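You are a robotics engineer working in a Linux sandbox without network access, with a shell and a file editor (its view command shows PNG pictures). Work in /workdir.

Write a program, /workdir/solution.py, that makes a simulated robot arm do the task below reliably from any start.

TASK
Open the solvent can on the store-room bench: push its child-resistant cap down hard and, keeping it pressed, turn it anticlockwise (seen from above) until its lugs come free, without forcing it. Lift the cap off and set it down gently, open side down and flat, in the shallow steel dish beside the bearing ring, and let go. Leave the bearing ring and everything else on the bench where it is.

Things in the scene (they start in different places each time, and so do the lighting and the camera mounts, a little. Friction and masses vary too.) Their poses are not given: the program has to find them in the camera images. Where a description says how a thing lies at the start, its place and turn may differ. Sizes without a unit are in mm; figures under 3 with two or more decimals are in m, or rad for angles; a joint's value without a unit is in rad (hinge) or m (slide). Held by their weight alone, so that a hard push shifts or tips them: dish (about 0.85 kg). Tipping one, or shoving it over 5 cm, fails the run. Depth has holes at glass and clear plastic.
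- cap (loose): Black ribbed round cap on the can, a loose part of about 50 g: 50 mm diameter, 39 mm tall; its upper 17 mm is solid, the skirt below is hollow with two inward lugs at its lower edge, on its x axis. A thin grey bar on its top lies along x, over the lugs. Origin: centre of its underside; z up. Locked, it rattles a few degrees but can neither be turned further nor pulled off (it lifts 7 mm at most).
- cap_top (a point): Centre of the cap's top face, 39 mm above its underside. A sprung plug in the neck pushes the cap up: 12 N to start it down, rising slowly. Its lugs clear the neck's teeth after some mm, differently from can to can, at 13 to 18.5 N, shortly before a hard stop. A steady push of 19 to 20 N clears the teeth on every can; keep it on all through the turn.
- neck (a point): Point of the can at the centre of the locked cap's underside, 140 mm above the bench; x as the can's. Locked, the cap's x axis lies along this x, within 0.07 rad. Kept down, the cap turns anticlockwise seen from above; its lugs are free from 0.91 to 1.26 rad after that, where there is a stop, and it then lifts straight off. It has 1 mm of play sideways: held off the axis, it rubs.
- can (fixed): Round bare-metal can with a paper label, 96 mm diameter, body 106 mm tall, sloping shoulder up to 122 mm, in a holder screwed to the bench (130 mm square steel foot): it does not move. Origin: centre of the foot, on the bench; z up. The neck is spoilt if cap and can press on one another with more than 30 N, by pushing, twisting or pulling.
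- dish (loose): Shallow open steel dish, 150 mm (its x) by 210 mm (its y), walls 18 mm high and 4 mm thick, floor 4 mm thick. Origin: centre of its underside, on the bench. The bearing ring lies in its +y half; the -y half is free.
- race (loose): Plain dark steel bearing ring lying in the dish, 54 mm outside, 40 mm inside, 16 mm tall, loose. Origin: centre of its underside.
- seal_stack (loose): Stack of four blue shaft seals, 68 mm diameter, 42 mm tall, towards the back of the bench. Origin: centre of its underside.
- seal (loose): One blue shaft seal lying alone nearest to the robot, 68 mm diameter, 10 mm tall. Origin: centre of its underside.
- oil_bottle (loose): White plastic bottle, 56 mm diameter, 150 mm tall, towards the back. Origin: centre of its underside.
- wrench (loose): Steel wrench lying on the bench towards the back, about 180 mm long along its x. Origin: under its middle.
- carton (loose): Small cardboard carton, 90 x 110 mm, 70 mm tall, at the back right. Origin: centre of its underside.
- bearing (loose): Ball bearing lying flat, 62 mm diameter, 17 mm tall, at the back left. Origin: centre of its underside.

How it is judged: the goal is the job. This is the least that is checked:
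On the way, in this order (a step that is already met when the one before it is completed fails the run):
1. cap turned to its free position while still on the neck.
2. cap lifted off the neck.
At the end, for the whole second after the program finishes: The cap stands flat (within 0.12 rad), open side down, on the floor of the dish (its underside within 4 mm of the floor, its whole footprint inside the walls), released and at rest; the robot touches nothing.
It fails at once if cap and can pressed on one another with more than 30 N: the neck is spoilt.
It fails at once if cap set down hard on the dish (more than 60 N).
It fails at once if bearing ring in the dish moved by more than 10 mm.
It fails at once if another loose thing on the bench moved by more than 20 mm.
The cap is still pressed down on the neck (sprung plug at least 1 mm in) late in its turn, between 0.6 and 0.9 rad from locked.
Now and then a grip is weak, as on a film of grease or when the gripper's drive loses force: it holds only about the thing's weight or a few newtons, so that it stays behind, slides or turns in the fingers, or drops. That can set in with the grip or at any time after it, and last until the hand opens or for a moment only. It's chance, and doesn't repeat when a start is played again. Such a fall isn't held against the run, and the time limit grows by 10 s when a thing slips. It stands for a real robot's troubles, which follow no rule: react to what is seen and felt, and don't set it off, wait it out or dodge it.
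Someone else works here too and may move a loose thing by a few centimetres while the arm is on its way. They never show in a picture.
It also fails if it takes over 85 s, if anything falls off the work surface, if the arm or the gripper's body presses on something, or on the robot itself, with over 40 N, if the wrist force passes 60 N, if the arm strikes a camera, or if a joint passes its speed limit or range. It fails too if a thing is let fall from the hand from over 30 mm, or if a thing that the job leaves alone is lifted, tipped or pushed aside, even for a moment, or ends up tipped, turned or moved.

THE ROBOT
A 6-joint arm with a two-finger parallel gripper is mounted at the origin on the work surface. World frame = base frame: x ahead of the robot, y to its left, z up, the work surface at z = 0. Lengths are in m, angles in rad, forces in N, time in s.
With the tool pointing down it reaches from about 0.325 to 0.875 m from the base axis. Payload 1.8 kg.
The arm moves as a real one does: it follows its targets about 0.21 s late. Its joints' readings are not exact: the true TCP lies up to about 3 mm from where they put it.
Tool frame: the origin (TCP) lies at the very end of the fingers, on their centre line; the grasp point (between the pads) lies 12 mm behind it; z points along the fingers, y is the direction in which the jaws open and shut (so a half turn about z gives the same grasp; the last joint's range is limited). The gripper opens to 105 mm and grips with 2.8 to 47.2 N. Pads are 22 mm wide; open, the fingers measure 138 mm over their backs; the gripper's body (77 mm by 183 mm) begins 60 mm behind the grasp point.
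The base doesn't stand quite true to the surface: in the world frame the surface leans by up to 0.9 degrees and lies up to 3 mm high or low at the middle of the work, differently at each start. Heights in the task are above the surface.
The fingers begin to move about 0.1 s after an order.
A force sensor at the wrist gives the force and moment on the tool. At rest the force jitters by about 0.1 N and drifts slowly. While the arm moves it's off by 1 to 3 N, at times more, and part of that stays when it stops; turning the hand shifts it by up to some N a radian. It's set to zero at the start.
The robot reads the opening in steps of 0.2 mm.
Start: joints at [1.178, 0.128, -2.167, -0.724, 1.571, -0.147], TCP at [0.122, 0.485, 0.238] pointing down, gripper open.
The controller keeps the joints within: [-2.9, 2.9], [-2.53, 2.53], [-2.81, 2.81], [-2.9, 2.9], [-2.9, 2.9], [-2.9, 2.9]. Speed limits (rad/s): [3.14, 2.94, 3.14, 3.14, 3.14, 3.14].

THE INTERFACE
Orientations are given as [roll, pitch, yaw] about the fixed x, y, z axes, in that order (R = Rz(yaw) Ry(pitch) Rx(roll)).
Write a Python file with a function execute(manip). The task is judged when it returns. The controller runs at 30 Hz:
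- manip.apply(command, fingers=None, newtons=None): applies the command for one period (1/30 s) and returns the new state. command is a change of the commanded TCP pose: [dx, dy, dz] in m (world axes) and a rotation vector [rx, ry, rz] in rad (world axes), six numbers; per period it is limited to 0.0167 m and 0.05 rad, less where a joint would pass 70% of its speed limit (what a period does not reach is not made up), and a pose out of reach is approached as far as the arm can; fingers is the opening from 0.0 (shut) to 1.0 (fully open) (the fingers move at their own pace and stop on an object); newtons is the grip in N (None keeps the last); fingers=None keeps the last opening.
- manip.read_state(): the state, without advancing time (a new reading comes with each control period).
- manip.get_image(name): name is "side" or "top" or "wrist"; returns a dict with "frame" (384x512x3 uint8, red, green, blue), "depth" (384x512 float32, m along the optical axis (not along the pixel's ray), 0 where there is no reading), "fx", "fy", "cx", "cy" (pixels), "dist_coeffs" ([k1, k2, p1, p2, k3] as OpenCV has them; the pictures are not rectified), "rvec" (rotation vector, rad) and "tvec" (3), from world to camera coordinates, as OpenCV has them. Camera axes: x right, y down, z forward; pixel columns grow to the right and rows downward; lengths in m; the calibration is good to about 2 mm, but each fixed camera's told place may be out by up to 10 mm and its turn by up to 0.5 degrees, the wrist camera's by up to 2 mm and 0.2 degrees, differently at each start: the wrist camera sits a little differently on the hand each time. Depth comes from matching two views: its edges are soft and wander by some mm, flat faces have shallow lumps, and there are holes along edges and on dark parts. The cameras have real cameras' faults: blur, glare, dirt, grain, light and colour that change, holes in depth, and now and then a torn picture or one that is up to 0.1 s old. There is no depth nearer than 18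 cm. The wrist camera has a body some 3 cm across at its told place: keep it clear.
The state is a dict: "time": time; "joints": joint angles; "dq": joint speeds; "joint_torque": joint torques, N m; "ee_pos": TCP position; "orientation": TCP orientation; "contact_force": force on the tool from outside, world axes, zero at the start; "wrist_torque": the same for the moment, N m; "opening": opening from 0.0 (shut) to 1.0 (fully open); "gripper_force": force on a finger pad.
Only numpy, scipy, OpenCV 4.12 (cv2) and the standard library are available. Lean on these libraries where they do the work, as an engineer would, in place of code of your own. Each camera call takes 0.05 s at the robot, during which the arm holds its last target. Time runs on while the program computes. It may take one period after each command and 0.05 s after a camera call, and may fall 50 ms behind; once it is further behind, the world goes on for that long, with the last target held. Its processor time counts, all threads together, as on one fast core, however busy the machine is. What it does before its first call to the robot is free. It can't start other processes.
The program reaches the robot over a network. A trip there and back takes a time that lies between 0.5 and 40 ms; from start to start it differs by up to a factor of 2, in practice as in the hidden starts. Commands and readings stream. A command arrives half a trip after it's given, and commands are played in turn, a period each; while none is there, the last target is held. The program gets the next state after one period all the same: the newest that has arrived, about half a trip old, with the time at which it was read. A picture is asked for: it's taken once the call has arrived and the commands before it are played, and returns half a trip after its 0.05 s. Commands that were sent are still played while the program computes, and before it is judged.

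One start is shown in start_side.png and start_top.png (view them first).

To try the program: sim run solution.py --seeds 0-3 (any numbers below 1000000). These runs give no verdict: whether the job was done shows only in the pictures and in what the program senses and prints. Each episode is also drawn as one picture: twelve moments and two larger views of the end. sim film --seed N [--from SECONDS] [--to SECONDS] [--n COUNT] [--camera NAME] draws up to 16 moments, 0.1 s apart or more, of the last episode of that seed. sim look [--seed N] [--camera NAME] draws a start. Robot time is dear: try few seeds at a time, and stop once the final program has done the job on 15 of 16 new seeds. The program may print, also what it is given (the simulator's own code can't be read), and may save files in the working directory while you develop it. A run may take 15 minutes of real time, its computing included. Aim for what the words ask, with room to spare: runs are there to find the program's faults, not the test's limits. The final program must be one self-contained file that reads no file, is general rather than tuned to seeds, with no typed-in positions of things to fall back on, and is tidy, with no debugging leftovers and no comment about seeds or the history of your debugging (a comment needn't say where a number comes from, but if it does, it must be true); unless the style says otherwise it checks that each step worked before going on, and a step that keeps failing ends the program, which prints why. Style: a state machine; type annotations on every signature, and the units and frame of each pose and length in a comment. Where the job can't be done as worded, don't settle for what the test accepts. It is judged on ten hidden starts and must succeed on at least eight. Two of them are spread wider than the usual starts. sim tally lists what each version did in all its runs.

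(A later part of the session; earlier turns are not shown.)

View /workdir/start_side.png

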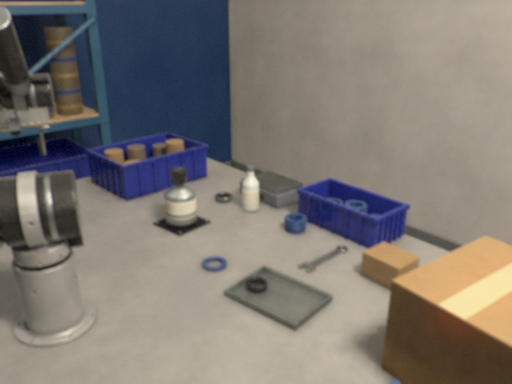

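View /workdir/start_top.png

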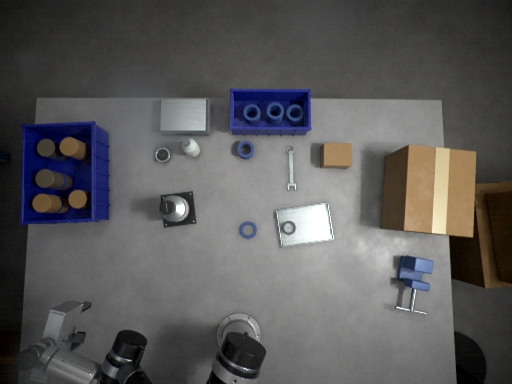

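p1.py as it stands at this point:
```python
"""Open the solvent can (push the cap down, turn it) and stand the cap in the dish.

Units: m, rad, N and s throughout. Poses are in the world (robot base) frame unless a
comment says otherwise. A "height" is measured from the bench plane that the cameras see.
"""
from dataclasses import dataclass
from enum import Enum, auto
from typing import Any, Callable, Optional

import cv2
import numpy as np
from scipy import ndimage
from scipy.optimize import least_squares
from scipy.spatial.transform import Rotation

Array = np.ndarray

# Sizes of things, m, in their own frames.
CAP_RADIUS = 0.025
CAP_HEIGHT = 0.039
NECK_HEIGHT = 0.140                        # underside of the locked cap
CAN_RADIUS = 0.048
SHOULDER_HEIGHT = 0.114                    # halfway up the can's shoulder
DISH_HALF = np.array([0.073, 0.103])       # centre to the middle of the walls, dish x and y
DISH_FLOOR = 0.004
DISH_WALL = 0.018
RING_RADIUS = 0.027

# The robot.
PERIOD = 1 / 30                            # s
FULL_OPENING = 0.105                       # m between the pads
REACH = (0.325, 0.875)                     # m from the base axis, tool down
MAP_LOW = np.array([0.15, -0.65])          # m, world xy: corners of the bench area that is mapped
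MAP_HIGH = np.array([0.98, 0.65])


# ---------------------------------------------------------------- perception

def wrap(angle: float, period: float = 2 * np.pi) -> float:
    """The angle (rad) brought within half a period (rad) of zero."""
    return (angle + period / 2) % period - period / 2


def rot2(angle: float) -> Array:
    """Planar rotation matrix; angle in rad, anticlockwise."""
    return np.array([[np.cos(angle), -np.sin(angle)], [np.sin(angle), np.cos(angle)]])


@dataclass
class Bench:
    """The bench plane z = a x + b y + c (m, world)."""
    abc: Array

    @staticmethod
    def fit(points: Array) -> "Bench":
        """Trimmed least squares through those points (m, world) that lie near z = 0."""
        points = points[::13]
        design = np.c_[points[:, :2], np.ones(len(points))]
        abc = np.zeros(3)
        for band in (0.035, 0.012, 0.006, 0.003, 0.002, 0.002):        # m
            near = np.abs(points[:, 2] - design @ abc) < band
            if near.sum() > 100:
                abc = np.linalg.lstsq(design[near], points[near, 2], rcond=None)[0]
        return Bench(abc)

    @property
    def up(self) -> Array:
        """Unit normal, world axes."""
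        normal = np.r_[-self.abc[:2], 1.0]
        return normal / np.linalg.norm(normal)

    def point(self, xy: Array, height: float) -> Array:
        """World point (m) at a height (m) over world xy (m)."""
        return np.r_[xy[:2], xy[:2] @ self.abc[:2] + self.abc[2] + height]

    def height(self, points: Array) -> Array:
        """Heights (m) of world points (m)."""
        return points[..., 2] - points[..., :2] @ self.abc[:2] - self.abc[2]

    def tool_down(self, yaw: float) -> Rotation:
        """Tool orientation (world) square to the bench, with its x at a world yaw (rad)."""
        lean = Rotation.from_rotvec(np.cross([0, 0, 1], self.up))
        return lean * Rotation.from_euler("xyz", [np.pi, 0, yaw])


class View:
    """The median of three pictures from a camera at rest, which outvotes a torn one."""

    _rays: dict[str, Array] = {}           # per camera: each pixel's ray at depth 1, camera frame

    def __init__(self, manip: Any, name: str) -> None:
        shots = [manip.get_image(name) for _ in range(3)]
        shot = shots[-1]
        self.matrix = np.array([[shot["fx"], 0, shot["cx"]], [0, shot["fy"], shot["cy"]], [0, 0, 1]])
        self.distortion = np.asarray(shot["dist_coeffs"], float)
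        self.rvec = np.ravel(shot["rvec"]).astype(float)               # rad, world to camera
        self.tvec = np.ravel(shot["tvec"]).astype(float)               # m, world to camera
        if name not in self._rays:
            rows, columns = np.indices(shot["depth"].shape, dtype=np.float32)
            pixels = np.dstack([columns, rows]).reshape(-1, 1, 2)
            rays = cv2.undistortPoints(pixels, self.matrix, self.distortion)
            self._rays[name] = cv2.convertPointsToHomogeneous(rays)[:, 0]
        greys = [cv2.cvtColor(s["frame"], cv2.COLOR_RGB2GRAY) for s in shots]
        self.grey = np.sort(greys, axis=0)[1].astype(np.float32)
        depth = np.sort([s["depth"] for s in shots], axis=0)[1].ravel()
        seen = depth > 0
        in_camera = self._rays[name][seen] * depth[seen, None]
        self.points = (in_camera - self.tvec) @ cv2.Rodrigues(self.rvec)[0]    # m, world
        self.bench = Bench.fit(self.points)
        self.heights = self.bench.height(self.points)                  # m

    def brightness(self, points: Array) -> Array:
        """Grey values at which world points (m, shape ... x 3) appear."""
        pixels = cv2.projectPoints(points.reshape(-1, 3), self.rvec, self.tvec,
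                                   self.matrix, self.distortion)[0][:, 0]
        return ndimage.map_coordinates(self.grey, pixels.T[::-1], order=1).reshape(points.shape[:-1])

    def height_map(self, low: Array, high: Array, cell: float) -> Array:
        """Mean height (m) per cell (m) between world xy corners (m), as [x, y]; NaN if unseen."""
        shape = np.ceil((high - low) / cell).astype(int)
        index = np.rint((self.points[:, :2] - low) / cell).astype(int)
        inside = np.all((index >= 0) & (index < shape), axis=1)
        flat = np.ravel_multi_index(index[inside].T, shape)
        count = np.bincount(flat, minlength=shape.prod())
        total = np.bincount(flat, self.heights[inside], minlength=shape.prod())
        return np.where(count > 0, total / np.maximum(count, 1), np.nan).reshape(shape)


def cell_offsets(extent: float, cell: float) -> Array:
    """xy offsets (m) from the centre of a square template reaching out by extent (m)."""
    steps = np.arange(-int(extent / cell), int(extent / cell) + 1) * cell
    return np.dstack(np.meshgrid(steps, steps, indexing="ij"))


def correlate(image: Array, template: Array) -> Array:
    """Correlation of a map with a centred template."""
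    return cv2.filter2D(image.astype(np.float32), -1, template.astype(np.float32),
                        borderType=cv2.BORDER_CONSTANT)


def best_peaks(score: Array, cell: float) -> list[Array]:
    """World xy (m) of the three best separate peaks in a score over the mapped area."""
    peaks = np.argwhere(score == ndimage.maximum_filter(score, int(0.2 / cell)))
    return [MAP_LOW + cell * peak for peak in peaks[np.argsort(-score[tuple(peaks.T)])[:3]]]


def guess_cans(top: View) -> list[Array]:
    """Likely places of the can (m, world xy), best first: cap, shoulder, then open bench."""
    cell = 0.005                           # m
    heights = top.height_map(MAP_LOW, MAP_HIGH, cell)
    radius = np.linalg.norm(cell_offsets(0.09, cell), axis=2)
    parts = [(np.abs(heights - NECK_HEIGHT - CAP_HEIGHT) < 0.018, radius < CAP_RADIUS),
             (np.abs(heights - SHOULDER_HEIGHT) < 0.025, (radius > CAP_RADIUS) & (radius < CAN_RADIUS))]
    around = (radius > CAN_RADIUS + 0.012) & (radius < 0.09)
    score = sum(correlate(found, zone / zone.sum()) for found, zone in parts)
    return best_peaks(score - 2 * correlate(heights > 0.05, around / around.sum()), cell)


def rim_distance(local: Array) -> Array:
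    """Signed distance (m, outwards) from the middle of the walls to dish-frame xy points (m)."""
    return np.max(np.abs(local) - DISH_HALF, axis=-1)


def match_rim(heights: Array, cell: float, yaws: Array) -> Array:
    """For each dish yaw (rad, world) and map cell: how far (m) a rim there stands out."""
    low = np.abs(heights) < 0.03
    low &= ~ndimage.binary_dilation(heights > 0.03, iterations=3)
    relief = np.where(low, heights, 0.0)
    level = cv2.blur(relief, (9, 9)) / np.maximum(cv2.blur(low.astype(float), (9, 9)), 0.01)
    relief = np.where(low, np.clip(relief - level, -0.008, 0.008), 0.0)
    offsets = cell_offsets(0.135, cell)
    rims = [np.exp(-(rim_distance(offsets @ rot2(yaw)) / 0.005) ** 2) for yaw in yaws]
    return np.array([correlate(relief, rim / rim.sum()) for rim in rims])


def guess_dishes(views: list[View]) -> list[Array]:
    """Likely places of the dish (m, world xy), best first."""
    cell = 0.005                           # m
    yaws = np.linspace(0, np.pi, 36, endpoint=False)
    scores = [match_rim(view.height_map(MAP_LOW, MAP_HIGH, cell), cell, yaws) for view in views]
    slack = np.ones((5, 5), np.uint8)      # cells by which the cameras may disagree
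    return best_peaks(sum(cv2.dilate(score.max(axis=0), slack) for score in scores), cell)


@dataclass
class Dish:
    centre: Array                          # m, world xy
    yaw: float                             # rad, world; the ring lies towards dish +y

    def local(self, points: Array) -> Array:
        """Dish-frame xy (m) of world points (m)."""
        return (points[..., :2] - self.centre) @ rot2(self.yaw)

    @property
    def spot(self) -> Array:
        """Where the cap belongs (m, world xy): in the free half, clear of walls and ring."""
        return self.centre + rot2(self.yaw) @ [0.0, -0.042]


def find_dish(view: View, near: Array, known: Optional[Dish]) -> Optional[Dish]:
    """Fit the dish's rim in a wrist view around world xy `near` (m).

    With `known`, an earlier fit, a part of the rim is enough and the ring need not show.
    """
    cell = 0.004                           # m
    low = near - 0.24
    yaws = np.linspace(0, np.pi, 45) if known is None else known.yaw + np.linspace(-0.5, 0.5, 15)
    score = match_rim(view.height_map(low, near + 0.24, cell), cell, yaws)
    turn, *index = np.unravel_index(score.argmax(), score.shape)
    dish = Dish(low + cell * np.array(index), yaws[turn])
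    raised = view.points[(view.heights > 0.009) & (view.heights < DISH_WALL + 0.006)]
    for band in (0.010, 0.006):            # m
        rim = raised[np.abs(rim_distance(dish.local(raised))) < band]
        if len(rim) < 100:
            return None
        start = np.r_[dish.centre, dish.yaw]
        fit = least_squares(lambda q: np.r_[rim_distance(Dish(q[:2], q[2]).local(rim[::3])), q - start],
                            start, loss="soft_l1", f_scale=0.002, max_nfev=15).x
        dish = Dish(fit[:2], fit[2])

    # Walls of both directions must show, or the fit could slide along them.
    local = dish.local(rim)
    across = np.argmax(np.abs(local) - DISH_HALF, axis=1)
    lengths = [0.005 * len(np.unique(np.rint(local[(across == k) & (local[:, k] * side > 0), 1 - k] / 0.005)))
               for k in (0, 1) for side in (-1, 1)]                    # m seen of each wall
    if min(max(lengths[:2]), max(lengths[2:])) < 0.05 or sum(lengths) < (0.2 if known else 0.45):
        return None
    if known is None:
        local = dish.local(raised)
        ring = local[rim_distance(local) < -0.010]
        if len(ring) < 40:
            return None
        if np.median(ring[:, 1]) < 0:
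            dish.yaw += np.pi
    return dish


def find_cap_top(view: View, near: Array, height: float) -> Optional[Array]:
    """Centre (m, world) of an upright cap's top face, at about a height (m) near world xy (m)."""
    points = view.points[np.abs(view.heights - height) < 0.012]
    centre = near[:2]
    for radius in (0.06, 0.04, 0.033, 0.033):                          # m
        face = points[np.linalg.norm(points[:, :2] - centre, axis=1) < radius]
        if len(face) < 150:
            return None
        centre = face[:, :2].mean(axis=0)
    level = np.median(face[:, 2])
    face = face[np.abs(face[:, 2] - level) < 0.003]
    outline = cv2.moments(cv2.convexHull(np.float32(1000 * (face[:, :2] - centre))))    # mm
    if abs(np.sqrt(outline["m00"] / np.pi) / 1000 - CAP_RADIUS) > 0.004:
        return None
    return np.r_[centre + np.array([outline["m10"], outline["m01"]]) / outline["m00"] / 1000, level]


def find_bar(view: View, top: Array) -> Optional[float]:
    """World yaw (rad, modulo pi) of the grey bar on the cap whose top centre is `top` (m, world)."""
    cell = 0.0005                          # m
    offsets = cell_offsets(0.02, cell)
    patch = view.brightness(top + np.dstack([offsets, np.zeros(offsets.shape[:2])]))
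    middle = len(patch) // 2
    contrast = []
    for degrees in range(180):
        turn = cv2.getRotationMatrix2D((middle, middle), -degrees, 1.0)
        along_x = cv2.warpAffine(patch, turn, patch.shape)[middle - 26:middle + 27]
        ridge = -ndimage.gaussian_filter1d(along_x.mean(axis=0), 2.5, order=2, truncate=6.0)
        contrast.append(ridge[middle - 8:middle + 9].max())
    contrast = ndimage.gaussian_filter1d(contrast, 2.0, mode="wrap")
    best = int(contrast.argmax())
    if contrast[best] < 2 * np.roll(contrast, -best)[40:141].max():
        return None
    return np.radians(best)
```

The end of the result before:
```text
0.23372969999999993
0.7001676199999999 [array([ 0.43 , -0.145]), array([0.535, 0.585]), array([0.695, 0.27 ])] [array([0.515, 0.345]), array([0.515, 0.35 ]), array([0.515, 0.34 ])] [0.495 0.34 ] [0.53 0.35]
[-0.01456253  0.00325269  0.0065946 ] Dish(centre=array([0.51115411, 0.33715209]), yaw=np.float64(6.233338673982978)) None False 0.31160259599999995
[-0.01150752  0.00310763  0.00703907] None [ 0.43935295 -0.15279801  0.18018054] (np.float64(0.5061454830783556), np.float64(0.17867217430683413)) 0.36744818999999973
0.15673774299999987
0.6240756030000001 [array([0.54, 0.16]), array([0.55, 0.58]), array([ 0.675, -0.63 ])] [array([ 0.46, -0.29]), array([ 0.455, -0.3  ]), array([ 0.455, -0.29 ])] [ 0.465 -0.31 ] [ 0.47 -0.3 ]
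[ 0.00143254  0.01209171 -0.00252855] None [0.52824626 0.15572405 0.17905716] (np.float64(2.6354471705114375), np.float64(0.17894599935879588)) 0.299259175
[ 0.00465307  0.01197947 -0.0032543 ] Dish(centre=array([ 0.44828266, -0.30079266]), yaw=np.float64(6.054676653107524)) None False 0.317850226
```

```bash
cd /workdir; python3 - <<'E'
s=open('p1.py').read()
a=s.index("    peaks = np.argwhere"); b=s.index("def guess_cans")
s=s[:a]+'''    score = score.astype(np.float32)
    peaks = []
    for _ in range(3):
        peak = cv2.minMaxLoc(score)[3]
        peaks.append(MAP_LOW + cell * np.array(peak[::-1]))
        cv2.circle(score, peak, int(0.12 / cell), float(score.min()), cv2.FILLED)
    return peaks


'''+s[b:]
open('p1.py','w').write(s)
E
cat > e2.py <<'E'

import pickle
def execute(m):
    L=[];s=m.read_state()
    p=np.array(s['ee_pos']); Rc=Rotation.from_euler('xyz',s['orientation']); tag='';f0=np.zeros(3);t0=np.zeros(3)
    def step(d=np.zeros(3),r=np.zeros(3),**k):
        nonlocal p,Rc,s
        s=m.apply(np.r_[d,r],**k); p=p+d; Rc=Rotation.from_rotvec(r)*Rc
        L.append((tag,p,s,s['contact_force']-f0,s['wrist_torque']-t0)); return s['contact_force']-f0
    def go(q,Rq,T):
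        nonlocal p,Rc
        n=int(T*30); dp=np.array(q)-p; dr=(Rq*Rc.inv()).as_rotvec()
        u=np.linspace(0,1,n+1); u=u**3*(10-15*u+6*u*u)
        for a in np.diff(u): step(dp*a,dr*a)
        for _ in range(18): step()
        p=np.array(s['ee_pos']); Rc=Rotation.from_euler('xyz',s['orientation'])
    c=guess_cans(View(m,'top'))[0]
    B=Bench(np.zeros(3)); yaw=np.arctan2(c[1],c[0])-.55
    go(p+[.03,0,.06],Rc,.8)
    for y,h in((yaw+1.5,.27),(yaw,.27),(yaw,.23)):
        go(B.point(c-rot2(y)@[.035,0],h),B.tool_down(y),2.5)
        v=View(m,'wrist'); top=find_cap_top(v,c,.179); B=v.bench; c=top[:2]; print(top,B.abc,find_bar(v,top))
    go(top+B.up*.015,Rc,.8); go(top-B.up*.024,Rc,1)
    for _ in range(10): step()
    f0=np.mean([l[2]['contact_force'] for l in L[-8:]],0);t0=np.mean([l[2]['wrist_torque'] for l in L[-8:]],0)
    lat=lambda f:np.r_[np.clip(f[:2]*.00015,-.002,.002),0]/30
    tag='close';step(fingers=0,newtons=5)
    for _ in range(45): f=step()
    tag='centre'
    for _ in range(45): f=step(lat(f))
    tag='tight'
    for n in np.linspace(5,45,30): f=step(lat(f),newtons=n)
    for ax in(0,1):
        tag='wig%d'%ax; e=Rc.as_matrix()[:,ax]
        for sg,n in((1,25),(-1,50),(1,25)):
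            for _ in range(n): f=step(e*sg*.002/30*(f@e*sg>-5))
    tag='push'
    for i in range(210):
        err=19.5-f[2]
        f=step(lat(f)-B.up*np.clip(err*.0003,-.003,.003)/30)
        if i>30 and s['ee_pos'][2]<top[2]-.038: break
    tag='turn';ims=[m.get_image('wrist')]
    if f[2]>17:
      for i in range(130):
        err=19.5-f[2]
        f=step(lat(f)-B.up*np.clip(err*.00015,-.003,.003)/30,B.up*1.085/130)
        if abs(s['wrist_torque'][2])>.45: break
      for i in range(15): f=step(lat(f))
      v=View(m,'wrist');print(find_bar(v,s['ee_pos']+B.up*.024));ims.append(m.get_image('wrist'))
      tag='lift'
      for i in range(150):
        f=step(lat(f)+B.up*.008/30)
        if f[2]<-5:break
    pickle.dump((L,ims,yaw,top),open('d/ex2_%d.pkl'%(c[0]*100),'wb'))
E
cat p1.py e2.py > ex2.py; sim run ex2.py --seeds 1-2; cat > sh2.py <<'E'
import pickle,sys,numpy as np,cv2,glob
np.set_printoptions(suppress=True,linewidth=200)
I=[]
for fn in sorted(glob.glob('d/ex2*')):
  L,ims,yaw,top=pickle.load(open(fn,'rb'));I+=[i['frame'][...,::-1] for i in ims]
  R=np.array([[np.cos(yaw),-np.sin(yaw),0],[np.sin(yaw),np.cos(yaw),0],[0,0,1]])
  F=lambda v,n:' '.join(f'{x:.{n}f}' for x in v)
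  for t,p,s,f,q in [l for l in L if l[0]][::6]:
    print(t,'%.1f|'%s['time'],F((p-top)@R*1e3,2),'|',F((s['ee_pos']-top)@R*1e3,2),'|',F(f@R,1),'|',F(q@R,2),'| %.2f %.1f %.0f'%(s['orientation'][2]-yaw,s['opening']*105,s['gripper_force']))
cv2.imwrite('m.png',np.hstack(I))
E
python3 sh2.py
```

View /workdir/m.png

```text
seed 1: ran (41.64 s)
  peaks (forces smoothed over 0.04 s; joint_speed as a share of its limit): {'wrist_N': 22.05, 'joint_speed': 0.5}
  printed:
    [ 0.43751188 -0.15313154  0.1799511 ] [-0.01186445  0.00274719  0.00675719] 0.5235987755982988
    [ 0.43918517 -0.15292114  0.17984365] [-0.01122391  0.00332055  0.00645623] 0.5235987755982988
    [ 0.43921481 -0.15292683  0.18000165] [-0.01114649  0.00336707  0.00660354] 0.5235987755982988
    1.6057029118347832
seed 2: ran (31.85 s)
  peaks (forces smoothed over 0.04 s; joint_speed as a share of its limit): {'wrist_N': 6.69, 'joint_speed': 0.37}
  printed:
    [0.53049353 0.15580346 0.17957007] [ 0.00340796  0.013787   -0.0033285 ] 2.6354471705114375
    [0.52896513 0.15609159 0.17934529] [ 0.0014099   0.01226702 -0.00222603] 2.6354471705114375
    [0.52903438 0.15602001 0.17954509] [ 0.00143573  0.01220793 -0.00205892] 2.6354471705114375
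seed 1 drawn, picture: /workdir/pics/film_4_1.png
seed 2 drawn, picture: /workdir/pics/film_4_2.png
2 run
close 15.1| -0.08 -0.01 -24.13 | -0.15 -0.03 -24.31 | 0.0 -0.0 0.0 | 0.00 -0.01 0.01 | -0.00 105.1 0
close 15.3| -0.08 -0.01 -24.13 | -0.16 -0.03 -24.33 | 0.0 0.1 -0.1 | -0.00 0.00 -0.01 | -0.00 94.6 0
close 15.5| -0.08 -0.01 -24.13 | -0.15 -0.03 -24.33 | 0.0 0.0 -0.0 | 0.00 -0.01 -0.00 | -0.00 57.7 0
close 15.7| -0.08 -0.01 -24.13 | -0.13 -0.14 -24.35 | 0.0 0.0 -0.0 | 0.01 -0.01 -0.01 | -0.00 49.8 5
close 15.9| -0.08 -0.01 -24.13 | -0.12 -0.14 -24.34 | 0.1 -0.0 0.0 | 0.00 -0.01 0.00 | -0.00 49.8 5
close 16.1| -0.08 -0.01 -24.13 | -0.13 -0.14 -24.35 | 0.0 -0.0 -0.1 | 0.01 -0.01 0.00 | -0.00 49.8 5
close 16.3| -0.08 -0.01 -24.13 | -0.13 -0.14 -24.35 | 0.1 -0.0 -0.1 | 0.01 -0.02 0.01 | -0.00 49.8 5
close 16.5| -0.08 -0.01 -24.13 | -0.13 -0.14 -24.35 | 0.0 -0.1 0.0 | -0.00 -0.01 -0.00 | -0.00 49.8 5
centre 16.7| -0.08 -0.01 -24.13 | -0.13 -0.15 -24.35 | 0.1 0.1 -0.0 | 0.01 -0.01 -0.00 | -0.00 49.8 5
centre 16.9| -0.08 -0.01 -24.13 | -0.12 -0.15 -24.34 | 0.0 -0.1 -0.0 | -0.00 -0.01 0.00 | -0.00 49.8 5
centre 17.1| -0.08 -0.01 -24.13 | -0.13 -0.15 -24.35 | 0.1 -0.1 -0.1 | 0.01 -0.01 -0.01 | -0.00 49.8 5
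centre 17.3| -0.08 -0.01 -24.13 | -0.13 -0.15 -24.35 | 0.0 -0.1 -0.2 | 0.01 -0.01 -0.00 | -0.00 49.8 5
centre 17.5| -0.08 -0.01 -24.13 | -0.13 -0.15 -24.35 | -0.0 -0.1 -0.1 | 0.01 -0.01 -0.00 | -0.00 49.8 5
centre 17.7| -0.08 -0.02 -24.13 | -0.13 -0.14 -24.35 | -0.0 0.1 -0.1 | 0.00 -0.01 0.00 | -0.00 49.8 5
centre 17.9| -0.08 -0.02 -24.13 | -0.13 -0.14 -24.34 | 0.0 -0.0 0.0 | -0.00 -0.01 0.01 | -0.00 49.8 5
centre 18.1| -0.08 -0.02 -24.13 | -0.13 -0.14 -24.35 | 0.1 -0.1 -0.2 | 0.01 -0.01 -0.00 | -0.00 49.8 5
tight 18.3| -0.07 -0.02 -24.13 | -0.13 -0.14 -24.35 | 0.0 0.1 -0.1 | 0.00 -0.01 -0.00 | -0.00 49.6 11
tight 18.5| -0.07 -0.02 -24.13 | -0.13 -0.14 -24.36 | 0.0 0.0 -0.0 | 0.00 -0.00 0.00 | -0.00 49.4 19
tight 18.7| -0.07 -0.02 -24.13 | -0.12 -0.15 -24.35 | -0.1 -0.1 -0.0 | -0.02 -0.01 -0.00 | -0.00 49.4 27
tight 18.9| -0.07 -0.03 -24.13 | -0.12 -0.15 -24.35 | 0.0 -0.3 0.0 | -0.03 -0.01 -0.00 | -0.00 49.3 35
tight 19.1| -0.07 -0.03 -24.13 | -0.12 -0.14 -24.34 | 0.1 -0.2 0.1 | -0.04 -0.01 0.01 | -0.00 49.3 44
wig0 19.3| 0.33 -0.03 -24.13 | -0.13 -0.15 -24.35 | -0.0 -0.2 -0.1 | -0.03 -0.01 0.01 | -0.00 49.1 45
wig0 19.5| 0.73 -0.03 -24.13 | -0.12 -0.14 -24.34 | 0.1 -0.4 0.1 | -0.03 -0.00 0.01 | -0.00 49.1 45
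wig0 19.7| 1.13 -0.04 -24.14 | 0.03 -0.08 -24.44 | -2.4 -1.4 7.8 | -0.21 0.48 -0.01 | 0.00 49.1 45
wig0 19.9| 1.53 -0.04 -24.14 | 0.09 -0.06 -24.46 | -3.8 -1.9 10.8 | -0.34 0.72 -0.02 | 0.00 49.1 45
wig0 20.1| 1.26 -0.04 -24.14 | 0.32 -0.25 -24.52 | -3.8 1.1 11.4 | 0.24 0.73 -0.04 | 0.00 49.1 45
wig0 20.3| 0.86 -0.04 -24.13 | 0.38 -0.31 -24.52 | -3.9 1.3 11.3 | 0.24 0.74 -0.04 | 0.00 49.1 45
wig0 20.5| 0.46 -0.03 -24.13 | 0.38 -0.32 -24.52 | -4.2 1.0 11.1 | 0.18 0.81 -0.03 | 0.00 49.1 45
wig0 20.7| 0.06 -0.03 -24.13 | 0.40 -0.31 -24.50 | -4.3 0.5 11.0 | 0.09 0.83 -0.04 | 0.00 49.1 45
wig0 20.9| -0.34 -0.03 -24.12 | 0.42 -0.32 -24.48 | -4.7 0.0 10.8 | 0.01 0.90 -0.04 | 0.00 49.1 45
wig0 21.1| -0.74 -0.03 -24.12 | 0.44 -0.32 -24.47 | -4.9 -0.4 10.7 | -0.05 0.96 -0.04 | 0.00 49.1 45
wig0 21.3| -1.14 -0.03 -24.11 | 0.45 -0.32 -24.47 | -5.0 -0.6 10.0 | -0.09 0.95 -0.04 | 0.00 49.1 45
wig0 21.5| -1.54 -0.03 -24.11 | 0.47 -0.32 -24.45 | -4.7 -0.7 9.4 | -0.12 0.92 -0.05 | 0.00 49.1 45
wig0 21.7| -1.54 -0.03 -24.11 | 0.40 -0.36 -24.43 | -0.7 0.5 7.6 | 0.13 0.16 -0.02 | 0.00 49.1 45
wig0 21.9| -1.14 -0.03 -24.11 | 0.39 -0.37 -24.43 | -0.2 0.6 7.6 | 0.14 0.11 -0.03 | 0.00 49.1 45
wig0 22.1| -0.74 -0.03 -24.12 | 0.39 -0.37 -24.44 | -0.3 0.8 7.5 | 0.15 0.11 -0.02 | 0.00 49.1 45
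wig0 22.3| -0.34 -0.03 -24.12 | 0.39 -0.37 -24.44 | -0.3 0.8 7.5 | 0.14 0.10 -0.03 | 0.00 49.1 45
wig1 22.5| -0.07 -0.17 -24.12 | 0.40 -0.37 -24.43 | -0.4 0.8 7.7 | 0.14 0.09 -0.03 | 0.00 49.1 45
wig1 22.7| -0.07 -0.57 -24.12 | 0.39 -0.37 -24.43 | -0.2 0.6 7.5 | 0.14 0.09 -0.02 | 0.00 49.1 45
wig1 22.9| -0.07 -0.97 -24.12 | 0.39 -0.37 -24.44 | -0.3 0.8 7.5 | 0.14 0.11 -0.03 | 0.00 49.1 45
wig1 23.1| -0.07 -1.37 -24.12 | 0.40 -0.37 -24.43 | -0.3 0.7 7.6 | 0.14 0.11 -0.04 | 0.00 49.1 45
wig1 23.3| -0.07 -1.63 -24.12 | 0.65 -0.80 -24.43 | -2.8 1.8 8.9 | 0.39 0.55 -0.03 | 0.00 49.1 45
wig1 23.5| -0.07 -1.23 -24.12 | 0.78 -1.04 -24.44 | -3.1 2.1 9.3 | 0.40 0.62 -0.04 | 0.00 49.1 45
wig1 23.7| -0.07 -0.83 -24.12 | 0.78 -1.04 -24.44 | -3.0 2.1 9.2 | 0.40 0.62 -0.04 | 0.00 49.1 45
wig1 23.9| -0.07 -0.43 -24.12 | 0.78 -1.03 -24.44 | -2.9 2.3 9.2 | 0.40 0.60 -0.05 | 0.00 49.1 45
wig1 24.1| -0.07 -0.03 -24.13 | 0.77 -1.03 -24.45 | -3.1 2.3 9.1 | 0.40 0.62 -0.04 | 0.00 49.1 45
wig1 24.3| -0.07 0.37 -24.13 | 0.77 -1.04 -24.44 | -3.0 2.2 9.2 | 0.40 0.61 -0.04 | 0.00 49.1 45
wig1 24.5| -0.07 0.77 -24.13 | 0.77 -1.03 -24.44 | -2.9 2.2 9.2 | 0.40 0.62 -0.04 | 0.00 49.1 45
wig1 24.7| -0.07 1.17 -24.13 | 0.77 -1.03 -24.44 | -2.9 2.3 9.3 | 0.40 0.62 -0.03 | 0.00 49.1 45
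wig1 24.9| -0.07 1.57 -24.13 | 0.78 -1.04 -24.44 | -2.7 1.8 9.1 | 0.34 0.55 -0.03 | -0.00 49.1 45
wig1 25.1| -0.07 1.30 -24.13 | 0.79 -1.06 -24.44 | -2.5 1.6 9.1 | 0.29 0.53 -0.02 | -0.00 49.1 45
wig1 25.3| -0.07 0.90 -24.13 | 0.78 -1.05 -24.45 | -2.5 1.5 9.0 | 0.28 0.52 -0.03 | -0.00 49.1 45
wig1 25.5| -0.07 0.50 -24.13 | 0.78 -1.06 -24.44 | -2.4 1.5 9.0 | 0.28 0.52 -0.02 | -0.00 49.1 45
wig1 25.7| -0.07 0.10 -24.13 | 0.79 -1.05 -24.44 | -2.5 1.5 9.1 | 0.28 0.51 -0.02 | -0.00 49.1 45
push 25.9| -0.12 -0.01 -24.53 | 0.79 -1.06 -24.44 | -2.5 1.5 9.2 | 0.28 0.51 -0.03 | -0.00 49.1 45
push 26.1| -0.21 0.04 -25.13 | 0.79 -1.05 -24.44 | -2.4 1.5 9.0 | 0.28 0.52 -0.03 | -0.00 49.1 45
push 26.3| -0.29 0.07 -25.73 | 0.85 -1.05 -24.46 | -4.7 0.0 10.4 | -0.02 0.92 -0.04 | -0.00 49.1 45
push 26.5| -0.49 0.03 -26.19 | 1.20 -0.94 -24.75 | -7.9 -2.3 12.8 | -0.48 1.54 -0.09 | -0.00 49.1 45
push 26.7| -0.75 -0.06 -26.57 | 1.34 -0.89 -25.05 | -9.8 -3.5 13.7 | -0.71 1.94 -0.10 | -0.00 49.1 45
push 26.9| -1.00 -0.14 -26.92 | 1.34 -0.89 -25.17 | -7.4 -2.4 14.1 | -0.52 1.50 -0.10 | -0.00 49.1 45
push 27.1| -1.21 -0.21 -27.25 | 1.33 -0.90 -25.30 | -6.5 -2.0 13.9 | -0.46 1.33 -0.10 | -0.00 49.1 45
push 27.3| -1.40 -0.27 -27.57 | 1.32 -0.90 -25.45 | -5.8 -1.6 14.1 | -0.42 1.22 -0.10 | -0.00 49.1 45
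push 27.5| -1.57 -0.32 -27.88 | 1.33 -0.91 -25.60 | -5.1 -1.4 14.2 | -0.39 1.12 -0.10 | -0.00 49.1 45
push 27.7| -1.72 -0.37 -28.19 | 1.32 -0.91 -25.78 | -4.8 -1.4 14.5 | -0.36 1.03 -0.10 | -0.00 49.1 45
push 27.9| -1.87 -0.41 -28.49 | 1.30 -0.92 -25.96 | -4.4 -1.1 14.3 | -0.32 0.95 -0.10 | -0.00 49.1 45
push 28.1| -2.00 -0.44 -28.79 | 1.29 -0.93 -26.15 | -3.9 -1.1 14.7 | -0.30 0.89 -0.10 | -0.00 49.1 45
push 28.3| -2.11 -0.48 -29.09 | 1.28 -0.93 -26.35 | -3.6 -0.9 14.7 | -0.29 0.83 -0.10 | -0.00 49.1 45
push 28.5| -2.22 -0.50 -29.38 | 1.26 -0.93 -26.55 | -3.2 -1.1 14.8 | -0.27 0.79 -0.09 | -0.00 49.1 45
push 28.7| -2.31 -0.53 -29.67 | 1.26 -0.94 -26.77 | -3.1 -0.8 14.8 | -0.25 0.71 -0.09 | -0.00 49.1 45
push 28.9| -2.40 -0.56 -29.95 | 1.25 -0.94 -26.97 | -2.8 -0.7 15.0 | -0.25 0.69 -0.09 | -0.00 49.1 45
push 29.1| -2.49 -0.58 -30.22 | 1.25 -0.95 -27.18 | -2.6 -0.7 14.9 | -0.24 0.64 -0.08 | -0.00 49.1 45
push 29.3| -2.57 -0.60 -30.49 | 1.25 -0.95 -27.38 | -2.4 -0.7 14.9 | -0.22 0.60 -0.07 | -0.00 49.1 45
push 29.5| -2.64 -0.62 -30.76 | 1.25 -0.95 -27.58 | -2.2 -0.5 15.3 | -0.21 0.56 -0.07 | -0.00 49.1 45
push 29.7| -2.71 -0.64 -31.01 | 1.24 -0.95 -27.79 | -2.1 -0.5 15.3 | -0.21 0.53 -0.07 | -0.00 49.1 45
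push 29.9| -2.77 -0.65 -31.26 | 1.25 -0.95 -27.97 | -2.0 -0.5 15.5 | -0.21 0.51 -0.06 | -0.00 49.1 45
push 30.1| -2.83 -0.67 -31.50 | 1.25 -0.96 -28.17 | -1.8 -0.6 15.5 | -0.20 0.47 -0.06 | -0.00 49.1 45
push 30.3| -2.89 -0.69 -31.73 | 1.24 -0.96 -28.36 | -1.8 -0.5 15.6 | -0.22 0.47 -0.06 | -0.00 49.1 45
push 30.5| -2.94 -0.70 -31.96 | 1.24 -0.96 -28.56 | -1.5 -0.4 15.7 | -0.20 0.42 -0.05 | -0.00 49.1 45
push 30.7| -2.99 -0.71 -32.18 | 1.24 -0.96 -28.74 | -1.6 -0.5 15.8 | -0.20 0.41 -0.04 | -0.00 49.1 45
push 30.9| -3.03 -0.73 -32.40 | 1.24 -0.97 -28.92 | -1.4 -0.4 15.7 | -0.20 0.39 -0.04 | -0.00 49.1 45
push 31.1| -3.08 -0.74 -32.62 | 1.24 -0.97 -29.09 | -1.3 -0.5 15.8 | -0.21 0.38 -0.04 | -0.00 49.1 45
push 31.3| -3.12 -0.76 -32.83 | 1.24 -0.97 -29.28 | -1.2 -0.5 16.1 | -0.20 0.36 -0.03 | -0.00 49.1 45
push 31.5| -3.15 -0.77 -33.03 | 1.24 -0.96 -29.45 | -1.1 -0.4 16.1 | -0.21 0.35 -0.03 | -0.00 49.1 45
push 31.7| -3.17 -0.78 -33.29 | 1.23 -0.97 -29.68 | -0.1 -0.3 15.1 | -0.13 0.16 -0.00 | -0.00 49.1 45
push 31.9| -3.18 -0.79 -33.54 | 1.24 -0.97 -29.88 | -0.6 -0.5 15.6 | -0.18 0.22 -0.01 | -0.00 49.1 45
push 32.1| -3.20 -0.81 -33.75 | 1.23 -0.98 -30.10 | -0.8 -0.5 16.1 | -0.21 0.29 -0.00 | -0.00 49.1 45
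push 32.3| -3.23 -0.83 -33.94 | 1.25 -0.98 -30.28 | -1.2 -0.7 16.6 | -0.24 0.34 -0.01 | -0.00 49.1 45
push 32.5| -3.27 -0.86 -34.11 | 1.24 -0.98 -30.44 | -1.2 -0.7 16.9 | -0.25 0.32 -0.01 | -0.00 49.1 45
push 32.7| -3.31 -0.88 -34.27 | 1.24 -0.99 -30.57 | -1.0 -0.9 17.0 | -0.26 0.32 0.00 | -0.00 49.1 45
turn 33.0| -3.34 -0.91 -34.36 | 1.24 -0.97 -30.73 | -0.9 -0.8 17.1 | -0.24 0.30 -0.01 | -0.00 49.1 45
turn 33.2| -3.36 -0.93 -34.45 | 1.07 -1.04 -30.96 | -0.5 -0.7 16.3 | -0.16 0.23 -0.04 | 0.02 49.1 45
turn 33.4| -3.38 -0.95 -34.55 | 1.01 -1.05 -31.08 | -0.6 -0.2 16.2 | -0.08 0.17 -0.03 | 0.07 49.1 45
turn 33.6| -3.40 -0.95 -34.66 | 1.07 -1.02 -31.10 | -1.5 -0.6 16.4 | -0.15 0.43 -0.03 | 0.12 49.1 45
turn 33.8| -3.44 -0.96 -34.76 | 1.12 -0.99 -31.18 | -1.4 -0.5 16.0 | -0.16 0.41 -0.04 | 0.17 49.1 45
turn 34.0| -3.49 -0.99 -34.86 | 1.17 -1.00 -31.23 | -1.4 -1.4 15.9 | -0.27 0.43 -0.03 | 0.22 49.1 45
turn 34.2| -3.53 -1.03 -34.97 | 1.29 -1.00 -31.22 | -1.4 -1.4 16.3 | -0.20 0.41 -0.03 | 0.27 49.1 45
turn 34.4| -3.55 -1.07 -35.07 | 1.27 -1.00 -31.22 | 0.7 0.1 15.9 | 0.02 0.04 -0.02 | 0.32 49.1 45
turn 34.6| -3.54 -1.06 -35.17 | 1.19 -1.03 -31.35 | 0.3 0.0 16.8 | 0.04 0.09 -0.03 | 0.37 49.1 45
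turn 34.8| -3.53 -1.06 -35.26 | 1.14 -1.05 -31.48 | 0.2 -0.2 16.2 | 0.01 0.15 -0.02 | 0.42 49.1 45
turn 35.0| -3.52 -1.07 -35.35 | 1.05 -1.09 -31.66 | 0.1 -0.6 16.4 | -0.05 0.23 -0.03 | 0.47 49.1 45
turn 35.2| -3.53 -1.09 -35.44 | 1.00 -1.11 -31.79 | -0.9 -0.9 17.0 | -0.10 0.32 -0.04 | 0.52 49.1 45
turn 35.4| -3.56 -1.11 -35.51 | 1.01 -1.11 -31.82 | -1.4 -0.7 18.2 | -0.14 0.44 -0.03 | 0.57 49.1 45
turn 35.6| -3.60 -1.14 -35.54 | 1.04 -1.11 -31.82 | -0.8 -0.9 18.1 | -0.16 0.46 -0.03 | 0.62 49.1 45
turn 35.8| -3.63 -1.16 -35.58 | 1.06 -1.10 -31.81 | -1.1 -0.7 18.1 | -0.14 0.38 -0.03 | 0.67 49.1 45
turn 36.0| -3.66 -1.19 -35.61 | 1.07 -1.09 -31.80 | -1.0 -1.0 18.2 | -0.15 0.40 -0.03 | 0.72 49.1 45
turn 36.2| -3.68 -1.22 -35.65 | 1.08 -1.09 -31.79 | -0.5 -0.7 18.3 | -0.13 0.36 -0.03 | 0.77 49.1 45
turn 36.4| -3.70 -1.24 -35.69 | 1.09 -1.07 -31.79 | 0.1 -0.5 18.0 | -0.05 0.29 -0.03 | 0.82 49.1 45
turn 36.6| -3.70 -1.25 -35.73 | 1.15 -1.04 -31.76 | -0.1 0.0 17.8 | 0.05 0.23 -0.02 | 0.87 49.1 45
turn 36.8| -3.70 -1.24 -35.78 | 1.17 -1.01 -31.77 | -0.0 -0.3 17.9 | 0.05 0.29 -0.02 | 0.92 49.1 45
turn 37.0| -3.71 -1.25 -35.80 | 1.14 -1.04 -31.79 | -1.2 -0.6 19.8 | -0.06 0.54 -0.04 | 0.97 49.1 45
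turn 37.2| -3.76 -1.26 -35.78 | 1.09 -1.06 -31.81 | -2.1 -1.2 21.0 | -0.17 0.73 -0.05 | 1.02 49.1 45
turn 37.4| -3.84 -1.30 -35.78 | 1.07 -1.08 -31.81 | -2.6 -1.3 22.2 | -0.27 0.83 -0.05 | 1.06 49.1 45
turn 37.6| -3.91 -1.34 -35.78 | 1.05 -1.09 -31.82 | -2.2 -1.2 21.9 | -0.25 0.78 -0.06 | 1.08 49.1 45
lift 38.2| -3.96 -1.36 -34.98 | 1.04 -1.09 -31.81 | -1.3 -0.9 21.3 | -0.20 0.60 -0.07 | 1.08 49.1 45
lift 38.4| -3.98 -1.38 -33.38 | 1.04 -1.10 -31.81 | -1.2 -1.0 21.3 | -0.20 0.61 -0.07 | 1.08 49.1 45
lift 38.6| -4.01 -1.41 -31.78 | 1.03 -1.09 -31.81 | -1.4 -1.0 21.4 | -0.20 0.61 -0.06 | 1.08 49.1 45
lift 38.8| -3.94 -1.39 -30.18 | 0.42 -1.35 -31.48 | 4.1 1.3 16.7 | 0.22 -0.49 0.01 | 1.08 49.1 45
lift 39.0| -3.80 -1.34 -28.58 | -0.42 -1.69 -30.56 | 4.4 1.6 15.5 | 0.27 -0.57 0.02 | 1.08 49.1 45
lift 39.2| -3.65 -1.28 -26.98 | -1.26 -2.04 -29.72 | 6.3 1.9 14.4 | 0.35 -1.00 0.02 | 1.08 49.1 45
lift 39.4| -3.39 -1.21 -25.38 | -1.45 -2.41 -28.49 | 8.8 1.4 12.2 | 0.25 -1.53 0.03 | 1.08 49.1 45
lift 39.6| -3.11 -1.16 -23.78 | -1.44 -2.41 -27.18 | 9.0 1.1 11.4 | 0.21 -1.51 0.01 | 1.08 49.1 45
lift 39.8| -2.83 -1.11 -22.18 | -1.44 -2.41 -25.87 | 8.5 1.2 10.6 | 0.18 -1.49 0.02 | 1.08 49.1 45
lift 40.0| -2.56 -1.07 -20.58 | -1.44 -2.41 -24.56 | 8.2 0.8 9.6 | 0.14 -1.40 0.03 | 1.08 49.1 45
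lift 40.2| -2.17 -1.01 -18.98 | -1.75 -2.84 -24.13 | 17.4 2.8 -4.8 | 0.60 -3.33 0.06 | 1.08 49.1 45
close 15.1| 0.12 0.06 -24.41 | 0.07 0.04 -24.58 | -0.0 0.0 0.0 | 0.01 0.00 -0.00 | -0.00 105.1 0
close 15.3| 0.12 0.06 -24.41 | 0.06 0.04 -24.59 | -0.0 0.0 -0.0 | -0.01 0.00 -0.00 | -0.00 93.2 0
close 15.5| 0.12 0.06 -24.41 | 0.07 0.04 -24.59 | -0.1 0.0 0.1 | -0.00 -0.00 -0.01 | -0.00 56.1 0
close 15.7| 0.12 0.06 -24.41 | 0.06 0.03 -24.62 | -0.0 0.1 -0.0 | 0.01 0.00 -0.01 | -0.00 49.9 5
close 15.9| 0.12 0.06 -24.41 | 0.05 0.03 -24.62 | -0.2 0.0 -0.1 | 0.01 0.02 0.00 | -0.00 49.9 5
close 16.1| 0.12 0.06 -24.41 | 0.05 0.02 -24.63 | -0.1 0.1 -0.0 | 0.02 0.01 -0.00 | -0.00 49.9 5
close 16.3| 0.12 0.06 -24.41 | 0.05 0.03 -24.62 | -0.2 -0.1 -0.0 | 0.01 0.01 0.00 | -0.00 49.9 5
close 16.5| 0.12 0.06 -24.41 | 0.05 0.04 -24.62 | -0.0 0.1 -0.1 | 0.01 0.01 0.01 | -0.00 49.9 5
centre 16.7| 0.12 0.06 -24.41 | 0.05 0.03 -24.62 | -0.2 -0.0 -0.0 | 0.01 0.01 0.01 | -0.00 49.9 5
centre 16.9| 0.11 0.06 -24.41 | 0.06 0.03 -24.61 | -0.1 0.0 -0.0 | 0.01 0.01 0.00 | -0.00 49.9 5
centre 17.1| 0.11 0.07 -24.41 | 0.05 0.03 -24.63 | 0.0 0.0 -0.0 | 0.02 0.01 -0.00 | -0.00 49.9 5
centre 17.3| 0.11 0.07 -24.41 | 0.05 0.03 -24.62 | -0.1 0.0 -0.1 | 0.01 0.01 0.00 | -0.00 49.9 5
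centre 17.5| 0.11 0.07 -24.41 | 0.05 0.03 -24.63 | 0.0 0.1 -0.1 | 0.00 0.01 0.00 | -0.00 49.9 5
centre 17.7| 0.11 0.07 -24.41 | 0.05 0.04 -24.62 | -0.0 0.1 -0.1 | 0.01 0.02 -0.00 | -0.00 49.9 5
centre 17.9| 0.11 0.07 -24.41 | 0.05 0.04 -24.62 | -0.0 0.1 -0.1 | 0.02 0.02 -0.00 | -0.00 49.9 5
centre 18.1| 0.10 0.08 -24.41 | 0.05 0.03 -24.62 | 0.0 0.1 -0.1 | 0.02 0.01 0.01 | -0.00 49.9 5
tight 18.3| 0.10 0.08 -24.41 | 0.06 0.03 -24.62 | -0.1 0.0 -0.1 | -0.01 0.02 0.01 | -0.00 49.8 11
tight 18.5| 0.10 0.08 -24.41 | 0.05 0.03 -24.61 | -0.2 -0.1 -0.2 | -0.02 0.02 0.01 | -0.00 49.6 16
tight 18.7| 0.10 0.07 -24.41 | 0.06 0.02 -24.61 | -0.0 -0.2 -0.0 | -0.02 0.01 -0.00 | -0.00 49.6 16
tight 18.9| 0.09 0.07 -24.41 | 0.06 0.02 -24.61 | -0.1 -0.1 -0.0 | -0.02 0.01 -0.00 | -0.00 49.6 16
tight 19.1| 0.09 0.07 -24.41 | 0.05 0.03 -24.62 | -0.1 -0.1 -0.0 | -0.01 0.00 0.00 | -0.00 49.6 16
wig0 19.3| 0.49 0.07 -24.41 | 0.06 0.04 -24.61 | -0.1 -0.3 -0.1 | -0.02 0.01 -0.00 | -0.00 49.6 16
wig0 19.5| 0.89 0.07 -24.41 | 0.06 0.02 -24.62 | -0.1 -0.1 0.0 | -0.02 0.02 -0.00 | -0.00 49.6 16
wig0 19.7| 1.29 0.07 -24.41 | -0.00 0.02 -25.05 | 0.2 0.2 1.5 | 0.08 -0.03 0.00 | -0.00 49.6 16
wig0 19.9| 1.69 0.07 -24.41 | -0.11 -0.02 -25.58 | 0.1 0.7 1.6 | 0.14 -0.04 -0.00 | -0.00 49.6 16
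wig0 20.1| 1.42 0.07 -24.41 | -0.15 -0.03 -25.74 | 0.3 0.8 1.5 | 0.17 -0.02 -0.01 | -0.00 49.6 16
wig0 20.3| 1.02 0.07 -24.41 | 0.14 0.09 -25.53 | -0.1 0.4 -0.6 | 0.06 0.02 -0.00 | -0.00 49.6 16
wig0 20.5| 0.62 0.07 -24.41 | 0.55 0.25 -25.19 | -0.1 0.0 -0.7 | 0.03 0.01 0.00 | -0.00 49.6 16
wig0 20.7| 0.22 0.07 -24.41 | 0.55 0.25 -25.19 | -0.1 0.1 -0.8 | 0.03 0.01 0.00 | -0.00 49.6 16
wig0 20.9| -0.18 0.07 -24.41 | 0.55 0.26 -25.19 | -0.0 0.1 -0.7 | 0.02 0.01 -0.00 | -0.00 49.6 16
wig0 21.1| -0.58 0.07 -24.41 | 0.59 0.16 -25.19 | -0.2 0.4 -0.7 | 0.08 0.04 -0.01 | -0.00 49.6 16
wig0 21.3| -0.98 0.07 -24.40 | 0.59 0.16 -25.19 | -0.3 0.4 -0.7 | 0.09 0.04 -0.01 | -0.00 49.6 16
wig0 21.5| -1.38 0.07 -24.40 | 0.71 0.21 -24.58 | -0.2 0.3 -0.9 | 0.07 0.03 -0.00 | -0.00 49.6 16
wig0 21.7| -1.38 0.07 -24.40 | -0.95 -0.06 -24.50 | 0.1 0.0 -0.4 | 0.05 -0.04 0.01 | 0.00 49.6 16
wig0 21.9| -0.98 0.07 -24.40 | -1.77 0.27 -24.78 | 0.4 -0.0 -0.5 | 0.03 -0.05 0.00 | 0.00 49.6 16
wig0 22.1| -0.58 0.07 -24.41 | -1.78 0.27 -24.78 | 0.4 -0.0 -0.7 | 0.03 -0.05 0.00 | 0.00 49.6 16
wig0 22.3| -0.18 0.07 -24.41 | -1.78 0.27 -24.78 | 0.3 -0.0 -0.4 | 0.04 -0.05 0.01 | 0.00 49.6 16
wig1 22.5| 0.09 -0.07 -24.41 | -1.78 0.28 -24.78 | 0.3 0.0 -0.5 | 0.04 -0.05 -0.00 | 0.00 49.6 16
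wig1 22.7| 0.09 -0.47 -24.41 | -1.78 0.28 -24.78 | 0.4 0.0 -0.6 | 0.04 -0.05 -0.00 | 0.00 49.6 16
wig1 22.9| 0.09 -0.87 -24.42 | -1.78 0.27 -24.78 | 0.2 0.1 -0.7 | 0.03 -0.05 0.01 | 0.00 49.6 16
wig1 23.1| 0.09 -1.27 -24.42 | -1.78 0.27 -24.78 | 0.2 0.0 -0.7 | 0.03 -0.06 0.01 | 0.00 49.6 16
wig1 23.3| 0.09 -1.53 -24.43 | -1.47 0.39 -24.47 | -0.1 -0.2 -0.5 | 0.00 -0.00 -0.00 | 0.00 49.6 16
wig1 23.5| 0.09 -1.13 -24.42 | -1.09 -0.23 -24.48 | -0.6 1.4 -0.6 | 0.30 0.10 -0.01 | 0.00 49.6 16
wig1 23.7| 0.09 -0.73 -24.42 | 0.07 -0.42 -23.76 | -0.6 1.9 -0.9 | 0.37 0.11 -0.01 | 0.00 49.6 16
wig1 23.9| 0.09 -0.33 -24.41 | 0.23 -0.38 -23.64 | -0.6 1.3 -0.9 | 0.30 0.11 -0.02 | 0.00 49.6 16
wig1 24.1| 0.09 0.07 -24.41 | 0.43 -0.32 -24.23 | -0.1 1.0 -0.2 | 0.24 0.03 -0.01 | 0.00 49.6 16
wig1 24.3| 0.09 0.47 -24.40 | 0.52 -0.28 -24.40 | -0.3 0.8 -0.3 | 0.19 0.05 -0.02 | 0.00 49.6 16
wig1 24.5| 0.09 0.87 -24.40 | 0.72 -0.21 -24.34 | -0.3 0.4 -0.4 | 0.11 0.07 -0.00 | -0.00 49.6 16
wig1 24.7| 0.09 1.27 -24.39 | 1.03 -0.09 -24.21 | -0.2 0.1 -0.5 | 0.07 0.04 -0.00 | -0.00 49.6 16
wig1 24.9| 0.09 1.67 -24.39 | 1.31 0.03 -24.10 | -0.1 0.1 -0.4 | 0.05 0.03 -0.00 | -0.00 49.6 16
wig1 25.1| 0.09 1.40 -24.39 | 1.48 0.25 -24.04 | 0.0 -0.3 -0.6 | -0.01 -0.00 0.00 | -0.00 49.6 16
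wig1 25.3| 0.09 1.00 -24.39 | 0.37 1.29 -24.43 | 0.2 -0.7 -0.7 | -0.12 -0.05 -0.01 | -0.00 49.6 16
wig1 25.5| 0.09 0.60 -24.40 | 0.34 1.33 -24.45 | 0.2 -1.0 -0.7 | -0.16 -0.06 -0.01 | -0.00 49.6 16
wig1 25.7| 0.09 0.20 -24.40 | 0.34 1.34 -24.44 | 0.4 -0.9 -0.8 | -0.15 -0.06 -0.01 | -0.00 49.6 16
push 25.9| 0.10 0.06 -24.81 | 0.34 1.34 -24.44 | 0.3 -1.0 -0.8 | -0.16 -0.06 -0.02 | -0.00 49.6 16
push 26.1| 0.10 0.03 -25.41 | 0.34 1.33 -24.44 | 0.3 -1.1 -0.8 | -0.17 -0.07 -0.02 | 0.00 49.6 16
push 26.3| 0.11 0.01 -26.01 | 0.34 1.33 -24.44 | 0.2 -1.1 -0.7 | -0.18 -0.06 -0.02 | 0.00 49.6 16
push 26.5| 0.12 -0.01 -26.61 | -0.46 1.02 -25.24 | -0.2 -0.4 1.3 | -0.04 0.07 -0.01 | 0.00 49.6 16
push 26.7| 0.12 -0.02 -27.21 | -0.45 1.01 -26.43 | 0.2 -0.5 1.5 | -0.05 -0.02 -0.01 | 0.00 49.6 16
push 26.9| 0.12 -0.03 -27.81 | -0.57 0.96 -27.29 | -0.0 -0.9 1.5 | -0.10 -0.02 -0.01 | 0.00 49.6 16
push 27.1| 0.12 -0.06 -28.41 | -0.61 0.93 -27.93 | -0.1 -1.1 1.5 | -0.17 -0.01 -0.03 | 0.00 49.6 16
push 27.3| 0.12 -0.09 -29.01 | -0.63 0.91 -28.55 | -0.1 -1.4 1.5 | -0.22 -0.01 -0.04 | 0.00 49.6 16
push 27.5| 0.11 -0.12 -29.61 | -0.59 0.84 -29.14 | -0.3 -0.6 1.3 | -0.07 0.03 -0.03 | 0.00 49.6 16
push 27.7| 0.10 -0.11 -30.21 | -0.18 0.46 -29.62 | -0.4 1.2 1.6 | 0.28 0.09 -0.03 | 0.00 49.6 16
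push 27.9| 0.08 -0.06 -30.81 | -0.09 0.44 -30.13 | -0.2 1.6 1.7 | 0.35 0.01 -0.04 | 0.00 49.6 16
push 28.1| 0.08 0.00 -31.41 | -0.13 0.43 -30.79 | -0.0 2.1 1.7 | 0.41 -0.02 -0.05 | 0.00 49.6 16
push 28.3| 0.08 0.08 -32.01 | -0.16 0.42 -31.45 | -0.1 2.2 1.8 | 0.45 -0.01 -0.05 | 0.00 49.6 16
push 28.5| 0.08 0.15 -32.61 | -0.17 0.42 -32.09 | 0.1 2.5 1.7 | 0.47 -0.00 -0.04 | 0.00 49.6 16
push 28.7| 0.08 0.23 -33.21 | -0.15 0.43 -32.70 | 0.1 2.3 1.8 | 0.47 0.01 -0.04 | 0.00 49.6 16
push 28.9| 0.08 0.31 -33.81 | -0.12 0.43 -33.31 | -0.0 2.4 1.7 | 0.44 0.02 -0.04 | 0.00 49.8 16
push 29.1| 0.07 0.39 -34.41 | -0.09 0.44 -33.92 | 0.0 2.0 1.7 | 0.43 0.02 -0.05 | 0.00 49.8 16
push 29.3| 0.07 0.47 -35.01 | 0.03 0.40 -34.47 | -0.1 2.9 1.6 | 0.60 0.04 -0.04 | 0.00 49.8 16
push 29.5| 0.06 0.57 -35.61 | 0.10 0.37 -35.06 | -0.1 3.3 1.8 | 0.61 0.01 -0.05 | -0.00 49.8 16
push 29.7| 0.05 0.68 -36.21 | 0.13 0.37 -35.68 | -0.3 3.2 1.8 | 0.63 0.00 -0.05 | -0.00 49.8 16
push 29.9| 0.04 0.78 -36.81 | 0.15 0.37 -36.31 | -0.2 2.9 1.8 | 0.62 0.00 -0.06 | -0.00 49.8 16
push 30.1| 0.04 0.88 -37.41 | 0.18 0.38 -36.91 | -0.1 2.8 1.6 | 0.60 0.01 -0.05 | -0.00 49.8 16
push 30.3| 0.03 0.97 -38.01 | 0.22 0.38 -37.52 | -0.2 2.7 1.8 | 0.57 0.01 -0.05 | -0.00 49.8 16
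```

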